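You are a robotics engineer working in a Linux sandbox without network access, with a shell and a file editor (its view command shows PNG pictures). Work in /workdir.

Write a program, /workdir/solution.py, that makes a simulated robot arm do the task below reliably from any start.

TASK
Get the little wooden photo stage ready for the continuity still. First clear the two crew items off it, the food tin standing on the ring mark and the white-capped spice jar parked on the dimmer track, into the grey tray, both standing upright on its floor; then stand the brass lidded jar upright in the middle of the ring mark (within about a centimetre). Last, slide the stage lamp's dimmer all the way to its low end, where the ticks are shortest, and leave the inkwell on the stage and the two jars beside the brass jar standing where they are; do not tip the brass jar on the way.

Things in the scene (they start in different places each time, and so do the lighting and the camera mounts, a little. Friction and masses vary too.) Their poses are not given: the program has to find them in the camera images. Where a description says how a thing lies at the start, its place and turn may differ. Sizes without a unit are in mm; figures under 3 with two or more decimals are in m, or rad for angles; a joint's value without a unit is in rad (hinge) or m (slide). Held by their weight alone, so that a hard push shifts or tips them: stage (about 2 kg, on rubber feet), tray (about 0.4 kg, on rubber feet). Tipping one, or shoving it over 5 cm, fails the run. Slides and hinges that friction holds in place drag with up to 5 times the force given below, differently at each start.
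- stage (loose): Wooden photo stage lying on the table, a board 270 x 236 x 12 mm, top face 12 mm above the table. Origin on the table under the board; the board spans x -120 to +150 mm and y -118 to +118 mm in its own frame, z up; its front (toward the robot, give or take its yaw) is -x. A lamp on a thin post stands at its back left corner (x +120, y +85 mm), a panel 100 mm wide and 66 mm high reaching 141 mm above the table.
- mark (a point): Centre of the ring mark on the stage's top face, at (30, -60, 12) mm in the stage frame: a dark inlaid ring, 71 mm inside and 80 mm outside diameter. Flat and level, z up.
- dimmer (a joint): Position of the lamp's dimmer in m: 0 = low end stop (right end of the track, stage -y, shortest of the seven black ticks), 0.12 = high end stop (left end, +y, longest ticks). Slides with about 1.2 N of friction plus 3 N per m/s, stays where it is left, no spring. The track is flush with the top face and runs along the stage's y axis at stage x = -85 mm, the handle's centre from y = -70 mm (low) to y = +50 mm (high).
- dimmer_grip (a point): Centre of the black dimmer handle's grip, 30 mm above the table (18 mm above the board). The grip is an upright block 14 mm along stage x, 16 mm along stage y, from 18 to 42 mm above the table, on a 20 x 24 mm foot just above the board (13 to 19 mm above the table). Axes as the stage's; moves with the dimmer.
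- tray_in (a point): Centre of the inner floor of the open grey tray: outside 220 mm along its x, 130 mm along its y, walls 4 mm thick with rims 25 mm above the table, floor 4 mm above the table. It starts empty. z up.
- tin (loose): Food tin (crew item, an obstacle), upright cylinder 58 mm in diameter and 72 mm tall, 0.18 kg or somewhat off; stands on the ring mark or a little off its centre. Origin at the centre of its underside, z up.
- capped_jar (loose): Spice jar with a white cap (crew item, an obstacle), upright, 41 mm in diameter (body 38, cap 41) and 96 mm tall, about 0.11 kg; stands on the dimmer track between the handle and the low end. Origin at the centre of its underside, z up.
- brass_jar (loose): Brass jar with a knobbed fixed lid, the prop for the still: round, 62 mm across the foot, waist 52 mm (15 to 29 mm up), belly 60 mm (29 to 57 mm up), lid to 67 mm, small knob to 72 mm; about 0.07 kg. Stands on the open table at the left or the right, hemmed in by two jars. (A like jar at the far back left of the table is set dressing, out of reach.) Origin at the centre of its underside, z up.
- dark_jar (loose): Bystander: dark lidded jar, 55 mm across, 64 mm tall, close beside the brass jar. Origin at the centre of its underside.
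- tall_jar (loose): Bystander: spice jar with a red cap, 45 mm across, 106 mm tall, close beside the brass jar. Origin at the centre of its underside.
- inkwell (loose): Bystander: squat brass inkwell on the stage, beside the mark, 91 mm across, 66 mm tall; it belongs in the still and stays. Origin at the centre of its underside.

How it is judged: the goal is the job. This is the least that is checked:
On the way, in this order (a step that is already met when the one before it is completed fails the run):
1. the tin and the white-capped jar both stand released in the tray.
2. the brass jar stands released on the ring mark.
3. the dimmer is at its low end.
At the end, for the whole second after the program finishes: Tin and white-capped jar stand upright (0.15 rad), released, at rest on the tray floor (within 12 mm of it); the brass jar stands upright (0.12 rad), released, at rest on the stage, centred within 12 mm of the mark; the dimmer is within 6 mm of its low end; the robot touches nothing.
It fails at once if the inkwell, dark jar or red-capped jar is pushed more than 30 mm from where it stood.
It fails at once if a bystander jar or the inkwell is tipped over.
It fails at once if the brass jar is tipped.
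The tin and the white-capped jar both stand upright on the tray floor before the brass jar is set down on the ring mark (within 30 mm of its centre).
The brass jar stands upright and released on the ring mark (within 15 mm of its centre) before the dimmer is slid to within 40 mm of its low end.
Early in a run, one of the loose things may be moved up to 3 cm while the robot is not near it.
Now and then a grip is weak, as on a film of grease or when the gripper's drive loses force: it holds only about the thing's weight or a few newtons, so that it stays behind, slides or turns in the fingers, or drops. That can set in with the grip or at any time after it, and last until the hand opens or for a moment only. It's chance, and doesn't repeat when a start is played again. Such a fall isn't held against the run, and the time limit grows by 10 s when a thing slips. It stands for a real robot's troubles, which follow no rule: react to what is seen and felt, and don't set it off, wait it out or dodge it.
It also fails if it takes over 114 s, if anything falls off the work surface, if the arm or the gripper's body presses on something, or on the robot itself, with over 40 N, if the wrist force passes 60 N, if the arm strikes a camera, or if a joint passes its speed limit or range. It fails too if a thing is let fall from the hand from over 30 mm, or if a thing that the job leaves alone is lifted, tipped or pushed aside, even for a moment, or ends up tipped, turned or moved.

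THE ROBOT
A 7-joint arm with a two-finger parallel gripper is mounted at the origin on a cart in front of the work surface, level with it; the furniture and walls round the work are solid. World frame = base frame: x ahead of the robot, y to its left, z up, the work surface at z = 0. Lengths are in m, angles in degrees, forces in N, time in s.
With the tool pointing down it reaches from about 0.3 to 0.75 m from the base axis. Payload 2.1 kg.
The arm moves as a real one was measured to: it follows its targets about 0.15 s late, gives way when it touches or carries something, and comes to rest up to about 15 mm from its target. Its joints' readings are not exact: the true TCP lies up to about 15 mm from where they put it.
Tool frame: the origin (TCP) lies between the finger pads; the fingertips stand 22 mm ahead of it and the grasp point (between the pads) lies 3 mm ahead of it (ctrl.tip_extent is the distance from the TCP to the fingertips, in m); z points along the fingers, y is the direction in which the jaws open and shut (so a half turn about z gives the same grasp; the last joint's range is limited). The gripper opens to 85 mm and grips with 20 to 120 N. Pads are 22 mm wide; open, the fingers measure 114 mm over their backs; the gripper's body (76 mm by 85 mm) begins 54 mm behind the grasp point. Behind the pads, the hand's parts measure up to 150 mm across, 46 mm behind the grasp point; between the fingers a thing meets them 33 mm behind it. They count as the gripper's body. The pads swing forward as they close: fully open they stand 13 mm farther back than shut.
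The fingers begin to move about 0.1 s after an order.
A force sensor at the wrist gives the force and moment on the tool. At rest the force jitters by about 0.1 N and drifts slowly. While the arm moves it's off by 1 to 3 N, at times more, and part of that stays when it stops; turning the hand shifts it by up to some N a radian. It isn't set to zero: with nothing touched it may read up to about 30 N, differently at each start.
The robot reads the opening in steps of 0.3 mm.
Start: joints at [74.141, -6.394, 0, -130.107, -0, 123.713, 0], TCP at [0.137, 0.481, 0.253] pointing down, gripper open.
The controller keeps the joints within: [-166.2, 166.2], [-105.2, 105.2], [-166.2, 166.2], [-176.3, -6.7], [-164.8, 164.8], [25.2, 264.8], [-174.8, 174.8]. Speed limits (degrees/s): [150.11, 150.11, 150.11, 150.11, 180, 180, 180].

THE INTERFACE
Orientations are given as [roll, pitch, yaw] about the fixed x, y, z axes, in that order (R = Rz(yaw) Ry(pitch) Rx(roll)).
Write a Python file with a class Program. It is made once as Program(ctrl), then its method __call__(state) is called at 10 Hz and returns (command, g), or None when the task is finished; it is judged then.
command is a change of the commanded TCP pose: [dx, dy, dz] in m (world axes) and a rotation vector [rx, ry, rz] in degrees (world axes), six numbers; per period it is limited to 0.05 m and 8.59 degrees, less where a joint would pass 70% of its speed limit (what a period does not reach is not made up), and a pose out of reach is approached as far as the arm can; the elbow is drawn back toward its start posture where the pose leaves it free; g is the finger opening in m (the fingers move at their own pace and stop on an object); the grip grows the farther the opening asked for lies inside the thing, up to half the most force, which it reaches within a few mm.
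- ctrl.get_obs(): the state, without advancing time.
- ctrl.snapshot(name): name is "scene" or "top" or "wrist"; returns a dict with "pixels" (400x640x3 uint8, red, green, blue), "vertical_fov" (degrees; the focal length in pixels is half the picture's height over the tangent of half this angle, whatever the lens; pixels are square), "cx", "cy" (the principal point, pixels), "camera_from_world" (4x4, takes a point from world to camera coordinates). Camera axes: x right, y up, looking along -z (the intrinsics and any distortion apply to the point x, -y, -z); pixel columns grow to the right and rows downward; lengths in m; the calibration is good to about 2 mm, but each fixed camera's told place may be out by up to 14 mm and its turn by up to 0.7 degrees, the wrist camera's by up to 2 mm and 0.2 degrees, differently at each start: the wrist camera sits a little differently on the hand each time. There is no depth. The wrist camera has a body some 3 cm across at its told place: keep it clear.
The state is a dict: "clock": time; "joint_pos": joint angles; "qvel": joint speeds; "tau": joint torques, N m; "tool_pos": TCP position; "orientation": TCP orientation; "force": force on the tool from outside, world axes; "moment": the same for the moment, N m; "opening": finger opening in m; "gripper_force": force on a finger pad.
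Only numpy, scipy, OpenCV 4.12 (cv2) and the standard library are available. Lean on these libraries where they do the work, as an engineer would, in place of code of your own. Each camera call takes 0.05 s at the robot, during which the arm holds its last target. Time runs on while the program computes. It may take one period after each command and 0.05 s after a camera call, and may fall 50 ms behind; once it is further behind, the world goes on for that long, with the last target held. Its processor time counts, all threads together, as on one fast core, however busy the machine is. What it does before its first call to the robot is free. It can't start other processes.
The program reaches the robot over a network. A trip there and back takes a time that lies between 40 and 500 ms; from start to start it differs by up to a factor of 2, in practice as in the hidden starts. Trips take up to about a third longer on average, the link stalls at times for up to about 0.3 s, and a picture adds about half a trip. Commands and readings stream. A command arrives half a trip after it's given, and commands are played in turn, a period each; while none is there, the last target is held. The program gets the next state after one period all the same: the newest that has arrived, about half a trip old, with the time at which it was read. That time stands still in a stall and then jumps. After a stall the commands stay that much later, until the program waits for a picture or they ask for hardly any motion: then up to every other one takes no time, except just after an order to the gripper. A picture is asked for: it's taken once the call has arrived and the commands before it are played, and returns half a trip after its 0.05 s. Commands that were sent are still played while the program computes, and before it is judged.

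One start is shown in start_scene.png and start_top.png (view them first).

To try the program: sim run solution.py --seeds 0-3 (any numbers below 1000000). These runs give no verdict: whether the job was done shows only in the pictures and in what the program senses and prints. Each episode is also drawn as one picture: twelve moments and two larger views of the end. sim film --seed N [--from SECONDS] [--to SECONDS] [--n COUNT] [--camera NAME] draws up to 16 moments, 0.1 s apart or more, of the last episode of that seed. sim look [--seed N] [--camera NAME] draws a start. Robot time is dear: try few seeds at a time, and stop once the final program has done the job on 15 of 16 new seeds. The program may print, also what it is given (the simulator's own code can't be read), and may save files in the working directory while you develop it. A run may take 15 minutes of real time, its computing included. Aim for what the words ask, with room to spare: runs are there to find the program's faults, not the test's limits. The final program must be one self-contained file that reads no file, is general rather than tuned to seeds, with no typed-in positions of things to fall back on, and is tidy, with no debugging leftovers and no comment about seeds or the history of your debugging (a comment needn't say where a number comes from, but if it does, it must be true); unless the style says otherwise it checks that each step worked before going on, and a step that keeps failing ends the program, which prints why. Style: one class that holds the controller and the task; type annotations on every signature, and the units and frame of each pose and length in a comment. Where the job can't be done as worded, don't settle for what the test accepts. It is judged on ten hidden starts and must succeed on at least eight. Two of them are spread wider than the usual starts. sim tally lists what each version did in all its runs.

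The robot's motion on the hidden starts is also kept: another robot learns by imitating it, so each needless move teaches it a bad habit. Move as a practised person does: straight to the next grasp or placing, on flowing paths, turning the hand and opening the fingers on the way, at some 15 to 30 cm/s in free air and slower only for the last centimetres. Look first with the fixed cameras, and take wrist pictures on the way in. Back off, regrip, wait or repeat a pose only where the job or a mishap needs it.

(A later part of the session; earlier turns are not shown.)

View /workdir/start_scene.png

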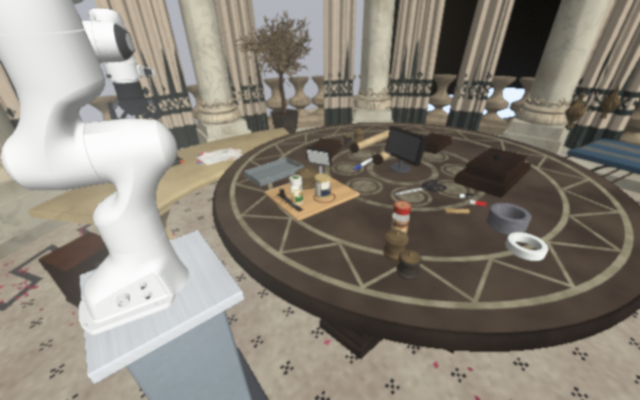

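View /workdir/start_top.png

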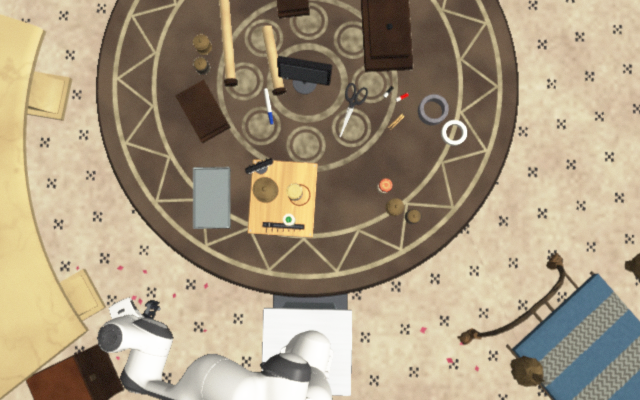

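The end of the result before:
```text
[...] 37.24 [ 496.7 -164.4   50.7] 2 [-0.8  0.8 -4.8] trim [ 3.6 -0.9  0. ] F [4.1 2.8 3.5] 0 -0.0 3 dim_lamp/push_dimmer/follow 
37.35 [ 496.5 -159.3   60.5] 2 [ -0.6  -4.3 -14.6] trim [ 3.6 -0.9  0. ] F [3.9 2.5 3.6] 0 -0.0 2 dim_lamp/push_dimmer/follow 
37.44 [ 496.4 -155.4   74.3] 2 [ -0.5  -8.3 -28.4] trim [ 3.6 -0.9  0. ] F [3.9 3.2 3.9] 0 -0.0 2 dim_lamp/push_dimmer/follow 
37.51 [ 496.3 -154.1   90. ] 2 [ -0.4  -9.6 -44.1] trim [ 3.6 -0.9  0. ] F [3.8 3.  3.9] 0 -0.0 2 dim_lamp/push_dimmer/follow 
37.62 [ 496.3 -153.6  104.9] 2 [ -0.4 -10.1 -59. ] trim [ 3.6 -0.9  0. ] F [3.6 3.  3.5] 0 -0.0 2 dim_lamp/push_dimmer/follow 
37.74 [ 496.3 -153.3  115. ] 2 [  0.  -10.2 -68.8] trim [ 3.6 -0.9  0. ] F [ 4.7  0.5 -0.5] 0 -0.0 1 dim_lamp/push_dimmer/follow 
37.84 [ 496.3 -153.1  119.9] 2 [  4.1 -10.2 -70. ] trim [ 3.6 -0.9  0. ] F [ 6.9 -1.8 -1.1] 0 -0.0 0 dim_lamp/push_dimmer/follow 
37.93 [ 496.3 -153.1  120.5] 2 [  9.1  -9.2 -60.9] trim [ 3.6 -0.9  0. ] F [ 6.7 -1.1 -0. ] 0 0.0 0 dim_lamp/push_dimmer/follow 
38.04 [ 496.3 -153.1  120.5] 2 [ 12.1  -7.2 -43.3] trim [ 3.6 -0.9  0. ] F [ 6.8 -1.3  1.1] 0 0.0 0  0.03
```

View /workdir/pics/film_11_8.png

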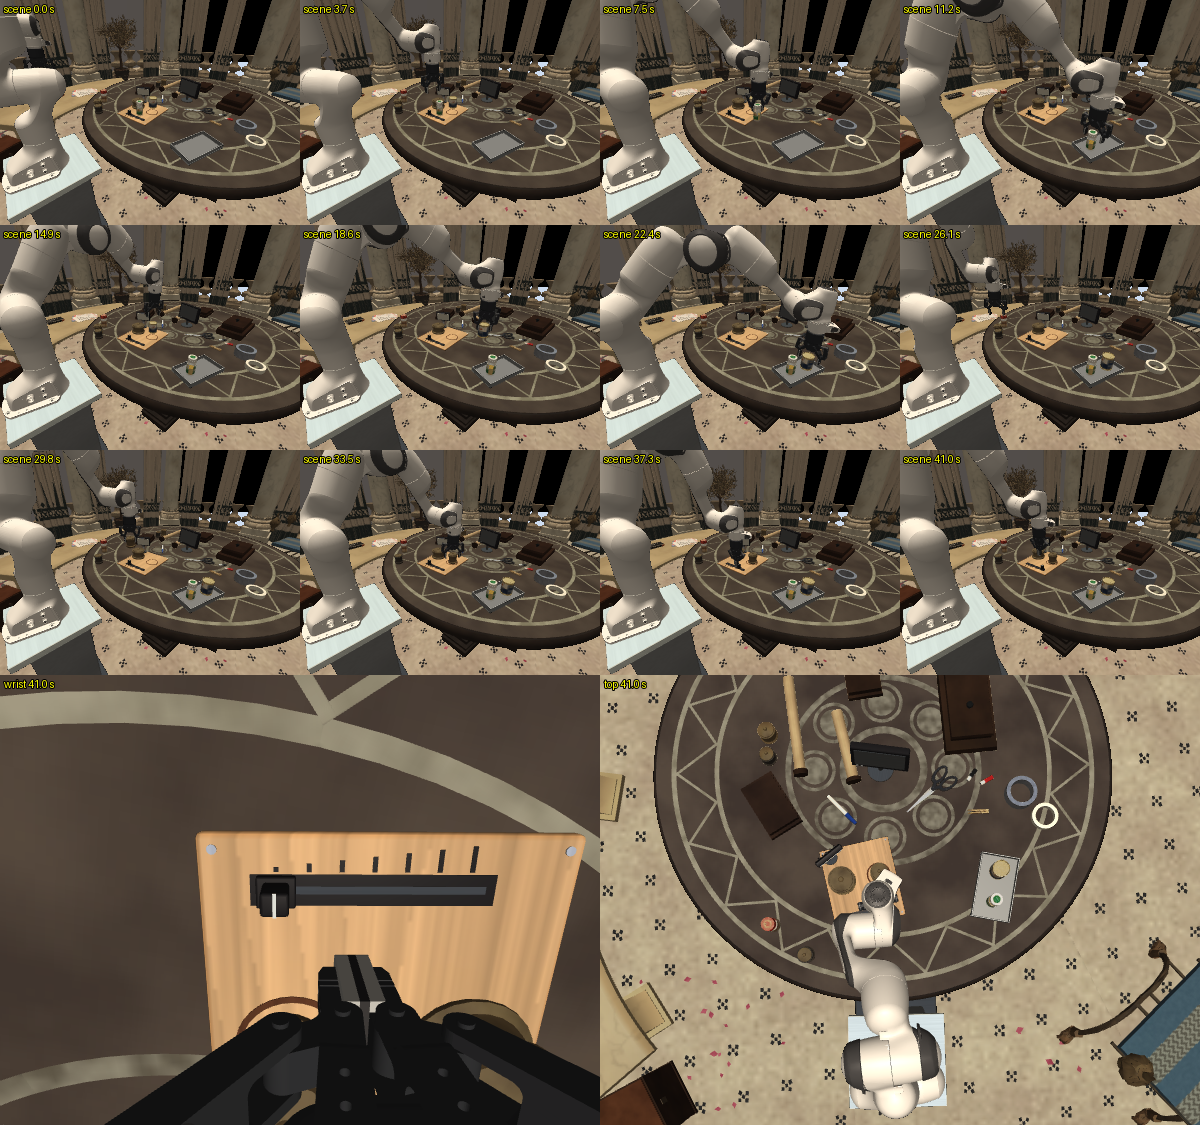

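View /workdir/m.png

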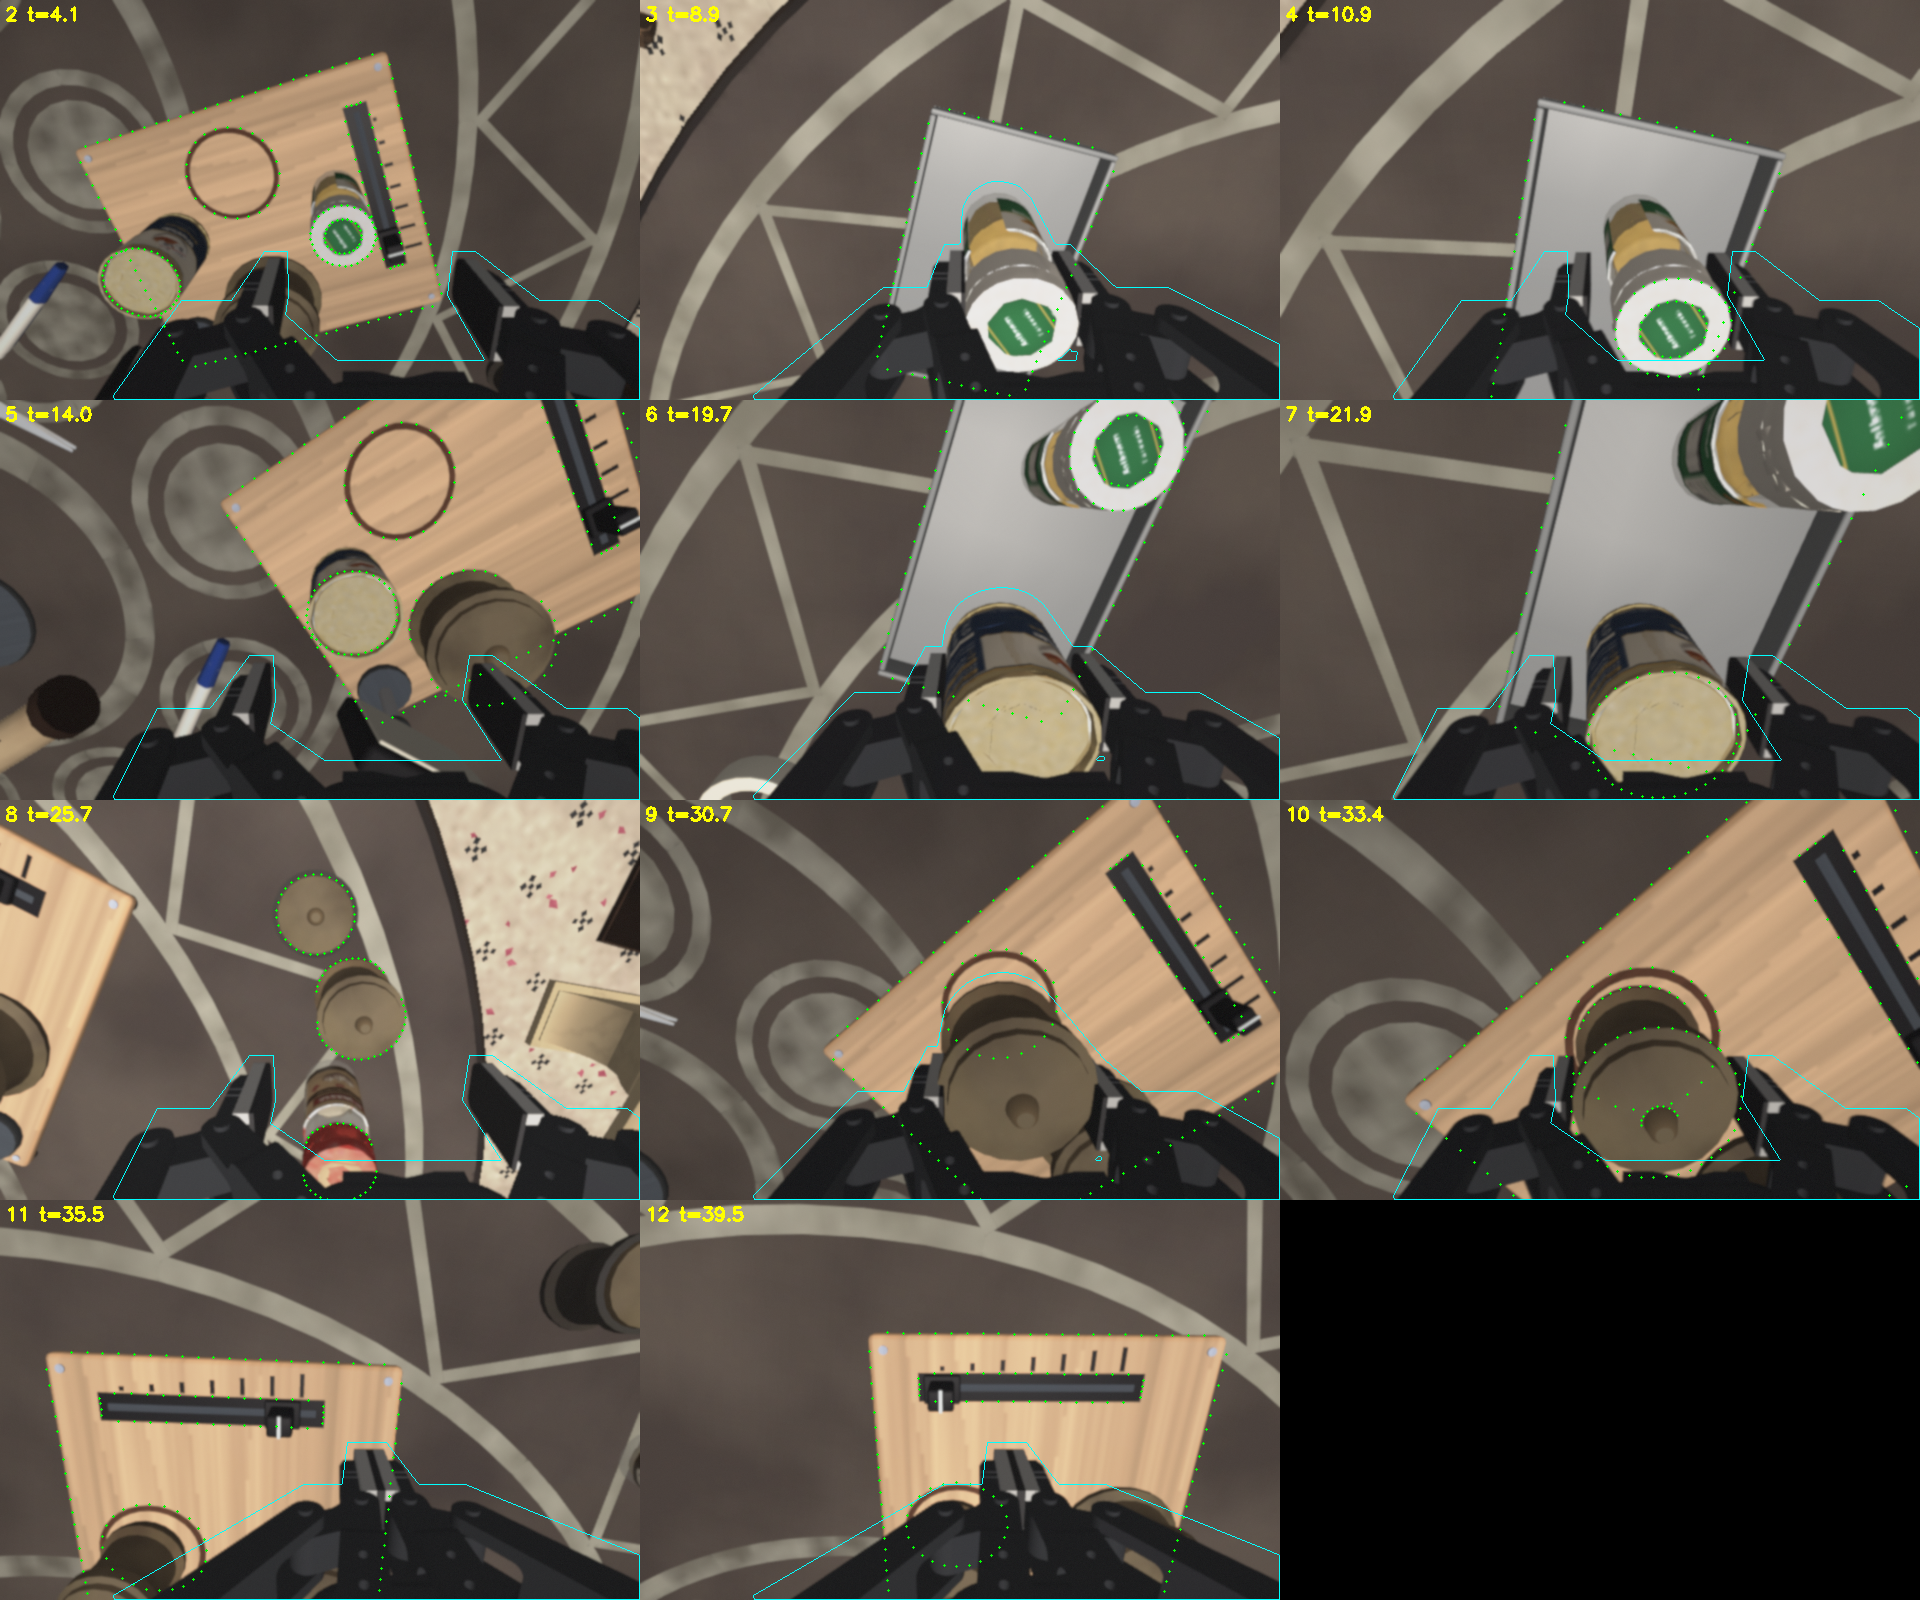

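```bash
cd /workdir; python3 show.py 8 7.9 10.2;python3 show.py 8 17.3 20.2; echo; python3 show.py 9 13.3 17.4; python3 show.py 9 | sed -n 4,16p; python3 show.py 8 | head -12
```

View /workdir/m.png

```text
7.96 [ 477.4 -452.7  138.9] -8 [ 12.1 150.   -1.7] trim [ 4.3 -0.3  0. ] F [ 6.2 -0.1  0.5] 24 39.0 60 transfer/place/travel/follow 
8.05 [ 476.3 -465.4  139.3] -9 [ 10.6 138.2  -2. ] trim [ 4.3 -0.3  0. ] F [ 7.3 -0.1  0.3] 24 39.0 60 transfer/place/travel/follow 
8.18 [ 475.8 -470.7  139.5] -10 [  8.4 110.4  -1.8] trim [ 4.3 -0.3  0. ] F [ 8.1 -1.   0.4] 24 39.0 60 transfer/place/travel/follow 
8.27 [ 475.7 -471.5  139.5] -10 [ 6.  86.6 -1.2] trim [ 4.3 -0.3  0. ] F [ 7.4 -1.6 -0.3] 24 39.0 60 transfer/place/travel/follow 
8.38 [ 475.3 -472.7  138.2] -10 [ 3.2 58.9  1.2] trim [ 4.3 -0.3  0. ] F [ 7.1 -0.7  1. ] 24 39.0 60 transfer/place/follow 0.04
8.97 [ 473.8 -476.8  133.6] -10 [5.4 3.1 3.2] trim [ 4.3 -0.3  0. ] F [ 7.2 -2.1 -0.1] 24 39.0 60 transfer/place/follow 
9.02 [ 471.2 -483.8  125. ] -11 [ 8.1 10.1 12. ] trim [ 4.3 -0.3  0. ] F [ 7.3 -2.2 -0. ] 24 39.0 60 transfer/place/follow 
9.16 [ 469.  -489.7  113.7] -11 [10.1 15.8 23.5] trim [ 4.3 -0.3  0. ] F [ 7.2 -2.4  0. ] 24 39.0 60 transfer/place/follow 
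9.26 [ 467.8 -492.7  102.9] -12 [10.9 18.6 34.2] trim [ 4.3 -0.3  0. ] F [ 7.1 -2.  -0.2] 24 39.0 60 transfer/place/follow 
9.33 [ 467.7 -493.    94.5] -12 [10.8 18.8 42.2] trim [ 4.3 -0.3  0. ] F [ 7.3 -1.8  0.5] 24 39.0 60 transfer/place/follow 
9.45 [ 467.7 -493.    89.3] -12 [ 8.1 16.9 44.2] trim [ 4.3 -0.3  0. ] F [ 7.6 -1.3  0.8] 24 39.0 60 transfer/place/follow 
9.57 [ 467.7 -493.    86.8] -12 [ 2.3 11.7 38.3] trim [ 4.3 -0.3  0. ] F [ 7.3 -2.4  1.3] 24 39.0 60 transfer/place/follow 
9.65 [ 467.7 -493.    85.9] -12 [-2.   7.8 30. ] trim [ 4.3 -0.3  0. ] F [ 6.  -3.   0.1] 24 39.0 60 transfer/place/follow 
9.72 [ 467.7 -493.    85.8] -12 [-4.1  5.6 22.1] trim [ 4.3 -0.3  0. ] F [ 6.5 -3.4  0.7] 24 39.0 60 transfer/place/follow 
9.88 [ 467.7 -493.    84. ] -12 [-3.1  4.   7.3] trim [ 5.9 -2.3  0. ] F [ 7.2 -3.1 -0.8] 24 39.0 60 transfer/place 
9.96 [ 467.7 -493.    86.2] -12 [-1.4  4.5  0. ] trim [ 5.9 -2.3  0. ] F [ 5.1  1.3 15.6] 74 39.0 63 transfer/place 
10.07 [ 467.7 -493.    86.2] -12 [0.8 4.2 0.8] trim [ 5.9 -2.3  0. ] F [ 7.3 -2.1  0.1] 74 39.0 60 transfer/place 
10.17 [ 467.7 -493.    88.1] -12 [ 0.8  4.6 -1.8] trim [ 5.9 -2.3  0. ] F [ 6.7 -1.9  0.7] 85 39.0 60 transfer/pick/travel/follow 0.05
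17.37 [ 535.1 -422.1  116.9] 37 [12.7 31.5  5. ] trim [ 8.9 -2.5  0. ] F [ 5.9 -1.9 -0.7] 42 55.9 66 transfer/place/follow 0.04
17.92 [ 535.2 -423.   110.5] 37 [2.9 0.8 5.8] trim [ 8.9 -2.5  0. ] F [ 6.5 -1.2 -1.1] 42 55.9 66 transfer/place/follow 
18.01 [ 535.3 -424.3   99.2] 37 [ 2.9  2.1 17.2] trim [ 8.9 -2.5  0. ] F [ 6.4 -1.1 -1. ] 42 55.9 66 transfer/place/follow 
18.10 [ 535.4 -425.3   86.5] 37 [ 2.8  3.1 30. ] trim [ 8.9 -2.5  0. ] F [ 6.3 -1.2 -0.9] 42 55.9 66 transfer/place/follow 
18.20 [ 535.4 -425.6   76.2] 37 [ 2.7  3.4 40.2] trim [ 8.9 -2.5  0. ] F [ 6.2 -1.1 -1. ] 42 55.9 66 transfer/place/follow 
18.29 [ 535.4 -425.6   69.5] 37 [ 2.4  3.6 45.7] trim [ 8.9 -2.5  0. ] F [ 6.6 -1.5 -0.4] 42 55.9 66 transfer/place/follow 
18.43 [ 535.4 -425.6   65.8] 37 [ 1.3  4.  42. ] trim [ 8.9 -2.5  0. ] F [ 6.1 -1.5  0.4] 42 55.9 66 transfer/place/follow 
18.48 [ 535.4 -425.6   64.2] 37 [ 1.1  3.7 38.6] trim [ 8.9 -2.5  0. ] F [ 6.4 -1.6  0.5] 42 55.9 66 transfer/place/follow 
18.59 [ 535.4 -425.6   63.9] 37 [ 0.6  2.8 23.1] trim [ 8.6 -3.9  0. ] F [ 6.4 -0.3 -1.1] 42 55.9 66 transfer/place/follow 
18.71 [ 535.4 -425.6   62.1] 37 [0.4 2.3 9.3] trim [ 8.6 -3.9  0. ] F [ 6.2 -1.2 -1.8] 42 55.9 66 transfer/place 
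18.78 [ 535.4 -425.6   65.2] 37 [0.9 2.1 0. ] trim [ 8.6 -3.9  0. ] F [-6.4  7.1 32.5] 85 55.9 70 transfer/place 
18.91 [ 535.4 -425.6   65.2] 37 [2.6 1.3 0.7] trim [ 8.6 -3.9  0. ] F [ 6.7 -1.  -0.7] 85 55.9 66 transfer/place 
19.02 [ 535.4 -425.6   67.1] 37 [ 2.8  1.3 -1.7] trim [ 8.6 -3.9  0. ] F [ 5.6 -0.4  2.6] 85 55.9 66 transfer/pick/travel/follow 0.06
19.56 [ 535.4 -425.6   73.8] 37 [ 4.3  0.8 -7.8] trim [ 8.6 -3.9  0. ] F [ 6.2 -1.1  1.1] 85 85.1 0 transfer/pick/travel/follow 
19.64 [ 535.4 -425.6   88.5] 37 [  4.3   0.8 -22.5] trim [ 8.6 -3.9  0. ] F [ 6.2 -1.2  1. ] 85 85.1 0 transfer/pick/travel/follow 
19.77 [ 535.  -422.3  107.5] 37 [  4.7  -2.5 -41.5] trim [ 8.6 -3.9  0. ] F [ 6.3 -1.1  1.1] 85 85.1 0 transfer/pick/travel/follow 
19.86 [ 533.6 -409.9  121.9] 37 [  6.3 -15.  -55.7] trim [ 8.6 -3.9  0. ] F [ 6.1 -1.   0.9] 85 85.1 0 transfer/pick/travel/follow 
19.96 [ 531.2 -388.1  128.6] 37 [ 10.2 -37.9 -60.8] trim [ 8.6 -3.9  0. ] F [ 6.6 -0.9  0.3] 85 85.1 0 transfer/pick/travel/follow 
20.07 [ 528.1 -360.4  129.4] 36 [ 17.4 -69.  -55.1] trim [ 8.6 -3.9  0. ] F [ 6.2 -1.3  0.3] 85 85.1 0 transfer/pick/travel/follow 
20.12 [ 525.  -332.6  130.1] 36 [ 23.1 -98.5 -49.9] trim [ 8.6 -3.9  0. ] F [ 6.5 -2.  -0.7] 85 85.1 0 transfer/pick/travel/follow 

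13.34 [677.9  95.2 159.1] 73 [-31.3 -87.1  -0.1] trim [ 5.7 -2.8  0. ] F [-0.5  1.4  3.3] 85 85.1 0 transfer/pick/travel/follow 
13.44 [677.9  95.1 158.4] 74 [-23.  -63.6   0.9] trim [ 5.7 -2.8  0. ] F [-1.   0.2  4.9] 85 85.1 0 transfer/pick/follow 0.10
14.13 [678.2  94.8 155.9] 75 [5.4 0.4 2. ] trim [ 5.7 -2.8  0. ] F [-0.3  0.3  4.1] 85 85.1 0 transfer/pick/follow 
14.24 [678.8  94.1 151.3] 79 [4.9 1.  6.7] trim [ 5.7 -2.8  0. ] F [-0.1  0.4  4. ] 85 85.1 0 transfer/pick/follow 
14.33 [679.4  93.4 145.5] 83 [ 4.2  1.8 12.6] trim [ 5.7 -2.8  0. ] F [-0.2  0.5  4. ] 85 85.1 0 transfer/pick/follow 
14.40 [680.2  92.5 139.3] 88 [ 3.4  2.6 18.7] trim [ 5.7 -2.8  0. ] F [-0.   0.4  3.9] 85 85.1 0 transfer/pick/follow 
14.53 [680.9  91.7 133.1] 93 [ 2.6  3.3 24.6] trim [ 5.7 -2.8  0. ] F [0.1 0.7 4.2] 85 85.1 0 transfer/pick/follow 
14.65 [681.6  90.9 126.7] 97 [ 1.4  3.3 28.4] trim [ 5.7 -2.8  0. ] F [0.  0.4 4.2] 85 85.1 0 transfer/pick/follow 
14.73 [682.1  90.3 117.5] 101 [-0.   3.3 33.8] trim [ 5.7 -2.8  0. ] F [0.3 0.6 4.2] 85 85.1 0 transfer/pick/follow 
14.84 [682.3  90.  105.3] 102 [-1.8  2.9 40. ] trim [ 5.7 -2.8  0. ] F [-0.6  0.1  3.2] 85 85.1 0 transfer/pick/follow 
14.95 [682.4  90.   91.7] 103 [-3.   2.3 47.7] trim [ 5.7 -2.8  0. ] F [-0.1  0.4  4.7] 85 85.1 0 transfer/pick/follow 
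15.04 [682.4  90.   80.5] 103 [-3.8  1.6 53.6] trim [ 5.7 -2.8  0. ] F [-0.1  0.1  4.8] 85 85.1 0 transfer/pick/follow 
15.15 [682.4  90.   73. ] 103 [-3.8  0.7 54.2] trim [ 7.6 -3.2  0. ] F [1.3 0.6 3.7] 85 85.1 0 transfer/pick/follow 
15.24 [682.4  90.   69.1] 103 [-3.5 -0.1 50.6] trim [ 8.4 -2.9  0. ] F [0.4 0.4 4.1] 85 85.1 0 transfer/pick/follow 
15.35 [682.4  90.   67.5] 103 [-3.  -0.7 40. ] trim [ 8.4 -2.9  0. ] F [0.7 1.9 4.1] 85 85.1 0 transfer/pick/follow 
15.44 [682.4  90.   67.2] 103 [-2.7 -1.  27.4] trim [ 8.4 -2.9  0. ] F [0.  0.3 4.6] 85 85.1 0 transfer/pick/follow 
15.53 [682.4  90.   67.2] 103 [-2.4 -1.5 14.8] trim [ 8.4 -2.9  0. ] F [0.6 1.1 4.3] 42 85.1 0 transfer/pick/hold 
15.66 [682.4  90.   67.2] 103 [-1.5 -2.2  2.9] trim [ 8.4 -2.9  0. ] F [1.  0.1 3.4] 42 85.1 0 transfer/pick/hold 
15.76 [682.4  90.   67.2] 103 [-0.1 -2.3 -0.7] trim [ 8.4 -2.9  0. ] F [ 1.1 -0.4  3.3] 42 85.1 0 transfer/pick/hold 
15.86 [682.4  90.   67.2] 103 [ 1.  -2.3 -0.8] trim [ 8.4 -2.9  0. ] F [ 0.8 -0.3  4. ] 42 85.1 0 transfer/pick/hold 
15.94 [682.4  90.   67.2] 103 [ 1.8 -2.3 -0.2] trim [ 8.4 -2.9  0. ] F [0.9 0.2 4.2] 42 81.7 0 transfer/pick/hold 
16.06 [682.4  90.   67.2] 103 [ 2.3 -2.9 -0.1] trim [ 8.4 -2.9  0. ] F [0.6 0.  4.1] 42 65.8 0 transfer/pick/hold 
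16.16 [682.4  90.   69.1] 103 [ 3.5 -3.2 -0.9] trim [ 8.4 -2.9  0. ] F [0.6 0.2 3.3] 42 56.3 63 transfer/place/travel/follow 
16.24 [682.4  90.   75.8] 103 [ 3.6 -3.7 -8.1] trim [ 8.4 -2.9  0. ] F [-0.8 -1.2 10.1] 42 56.3 65 transfer/place/travel/follow 
16.35 [682.4  90.   90.5] 103 [  3.8  -3.8 -22.9] trim [ 8.4 -2.9  0. ] F [-0.7 -0.2  7. ] 42 56.3 64 transfer/place/travel/follow 
16.44 [682.4  90.  112.7] 103 [  3.9  -3.8 -45.1] trim [ 8.4 -2.9  0. ] F [-0.8 -0.3  7.3] 42 56.3 64 transfer/place/travel/follow 
16.52 [682.4  90.  139.4] 103 [  4.   -3.7 -71.7] trim [ 8.4 -2.9  0. ] F [-0.8  0.   6.5] 42 56.3 64 transfer/place/travel/follow 
16.65 [682.4  90.  167.4] 103 [  4.4  -3.6 -99.5] trim [ 8.4 -2.9  0. ] F [0.6 0.2 1.8] 42 56.3 64 transfer/place/travel/follow 
16.74 [682.2  89.  194. ] 102 [   5.9   -2.5 -124.8] trim [ 8.4 -2.9  0. ] F [0.3 0.3 0.6] 42 56.3 64 transfer/place/travel/follow 
16.84 [681.   81.5 210.8] 101 [  12.2    5.9 -133.3] trim [ 8.4 -2.9  0. ] F [ 0.5 -0.1 -0.6] 42 56.3 64 transfer/place/travel/follow 
16.93 [678.4  66.4 216.5] 97 [  19.6   21.5 -121.9] trim [ 8.4 -2.9  0. ] F [1.2 1.9 1.1] 42 56.3 64 transfer/place/travel/follow 
17.02 [674.8  44.7 212.5] 93 [ 25.6  43.2 -92.3] trim [ 8.4 -2.9  0. ] F [0.5 0.  2.1] 42 56.3 64 transfer/place/travel/follow 
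17.13 [671.1  22.2 207.2] 88 [ 29.3  65.4 -51.5] trim [ 8.4 -2.9  0. ] F [1.7 1.8 2.9] 42 56.3 64 transfer/place/travel/follow 
17.25 [667.3  -0.3 201.9] 83 [ 30.5  86.2 -10.8] trim [ 8.4 -2.9  0. ] F [0.7 1.1 5.3] 42 56.3 64 transfer/place/travel/follow 
17.35 [663.5 -22.8 196.6] 78 [ 31.2 101.8  14.3] trim [ 8.4 -2.9  0. ] F [0.5 3.1 4. ] 42 56.3 64 transfer/place/travel/follow 
17.40 [659.8 -45.3 191.3] 73 [ 33.8 117.7  24.7] trim [ 8.4 -2.9  0. ] F [1.  3.1 4.3] 42 56.3 64 transfer/place/travel/follow 
3 8.9 tray pos [ 560.7 -353.4    3.8] -11.0 moved [9.1 3.1 0.7] score 0.97 agree 1.00
4 10.9 tray pos [ 561.6 -352.5    3.6] -10.8 moved [ 0.9  0.9 -0.2] score 0.90 agree 0.87
4 10.9 capped_jar pos [ 513.9 -339.7   10. ] 0.0 moved [0.3 0.3 2.4] score 1.00 agree 0.95
5 14.0 stage pos [580.9  84.7   3.1] 12.1 moved [ 1.1 -4.2  0. ] score 0.89 agree 0.83
5 14.0 tin pos [682.4  90.   14.2] 0.0 moved [ 3.4 -0.8 -0.9] score 0.83 agree 0.57
5 14.0 inkwell pos [601.3 155.1  15.1] 0.0 moved [0.8 5.1 0. ] score 0.61 agree 0.54
6 19.7 tray pos [ 561.8 -356.     4.5] -11.2 moved [ 0.2 -3.5  0.9] score 1.00 agree 1.00
6 19.7 capped_jar pos [ 513.7 -342.3   10.9] 0.0 moved [-0.4  0.6  0. ] score 0.99 agree 0.96
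7 21.9 tray pos [ 558.6 -354.2    3.5] -11.0 moved [-3.1  1.8 -1. ] score 0.70 agree 0.68
7 21.9 tin pos [ 617.  -365.1    6.8] 0.0 moved [ 7.  -1.5 -0.7] score 0.89 agree 0.86
8 25.7 brass_jar pos [396.3 354.6  -2.3] 0.0 moved [ 3.9  4.  -5.4] score 0.99 agree 1.00
8 25.7 dark_jar pos [365.9 285.7  -2.3] 0.0 moved [ 2.2 -1.4  0. ] score 0.99 agree 1.00
8 25.7 tall_jar pos [466.7 396.7  -2.3] 0.0 moved [-0.7  2.5  0. ] score 0.88 agree 1.00
2 4.6 stage pos [ 574.  -116.4    3.6] 1.6 moved [ 4.9 10.4  3.6] score 0.78 agree 0.85
2 4.6 capped_jar pos [ 501.2 -184.    16.1] 0.0 moved [-2.1  2.1  0.5] score 0.93 agree 0.91
3 8.8 tray pos [ 501.3 -457.1    5. ] 45.2 moved [ -8.2 -21.2   1.3] score 1.00 agree 1.00
4 10.6 tray pos [ 501.4 -456.2    4.8] 45.3 moved [ 0.1  1.  -0.2] score 0.93 agree 0.90
4 10.6 capped_jar pos [ 470.1 -487.3   11.3] 0.0 moved [ 5.3 -0.1  2.5] score 0.94 agree 0.96
5 13.6 stage pos [ 574.7 -121.9    3.1] 1.4 moved [ 0.7 -5.5 -0.5] score 0.85 agree 0.76
5 13.6 tin pos [ 660.  -148.3   15.6] 0.0 moved [ 6.7 -0.3  0.5] score 0.74 agree 0.75
6 17.8 tray pos [ 501.7 -460.     4.9] 45.3 moved [ 0.3 -3.8  0.1] score 1.00 agree 1.00
6 17.8 capped_jar pos [ 472.4 -489.5   11.4] 0.0 moved [2.  1.6 0. ] score 1.00 agree 1.00
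7 19.4 tray pos [ 509.6 -451.7    4.6] 45.3 moved [ 7.9  8.3 -0.3] score 0.77 agree 0.92
7 19.4 tin pos [ 537.6 -424.9    8.8] 0.0 moved [ -8.  -10.9   0.1] score 0.93 agree 0.78
8 23.5 brass_jar pos [458.7 386.3  -1.3] 0.0 moved [13.8  4.3 -5. ] score 0.81 agree 0.95
```

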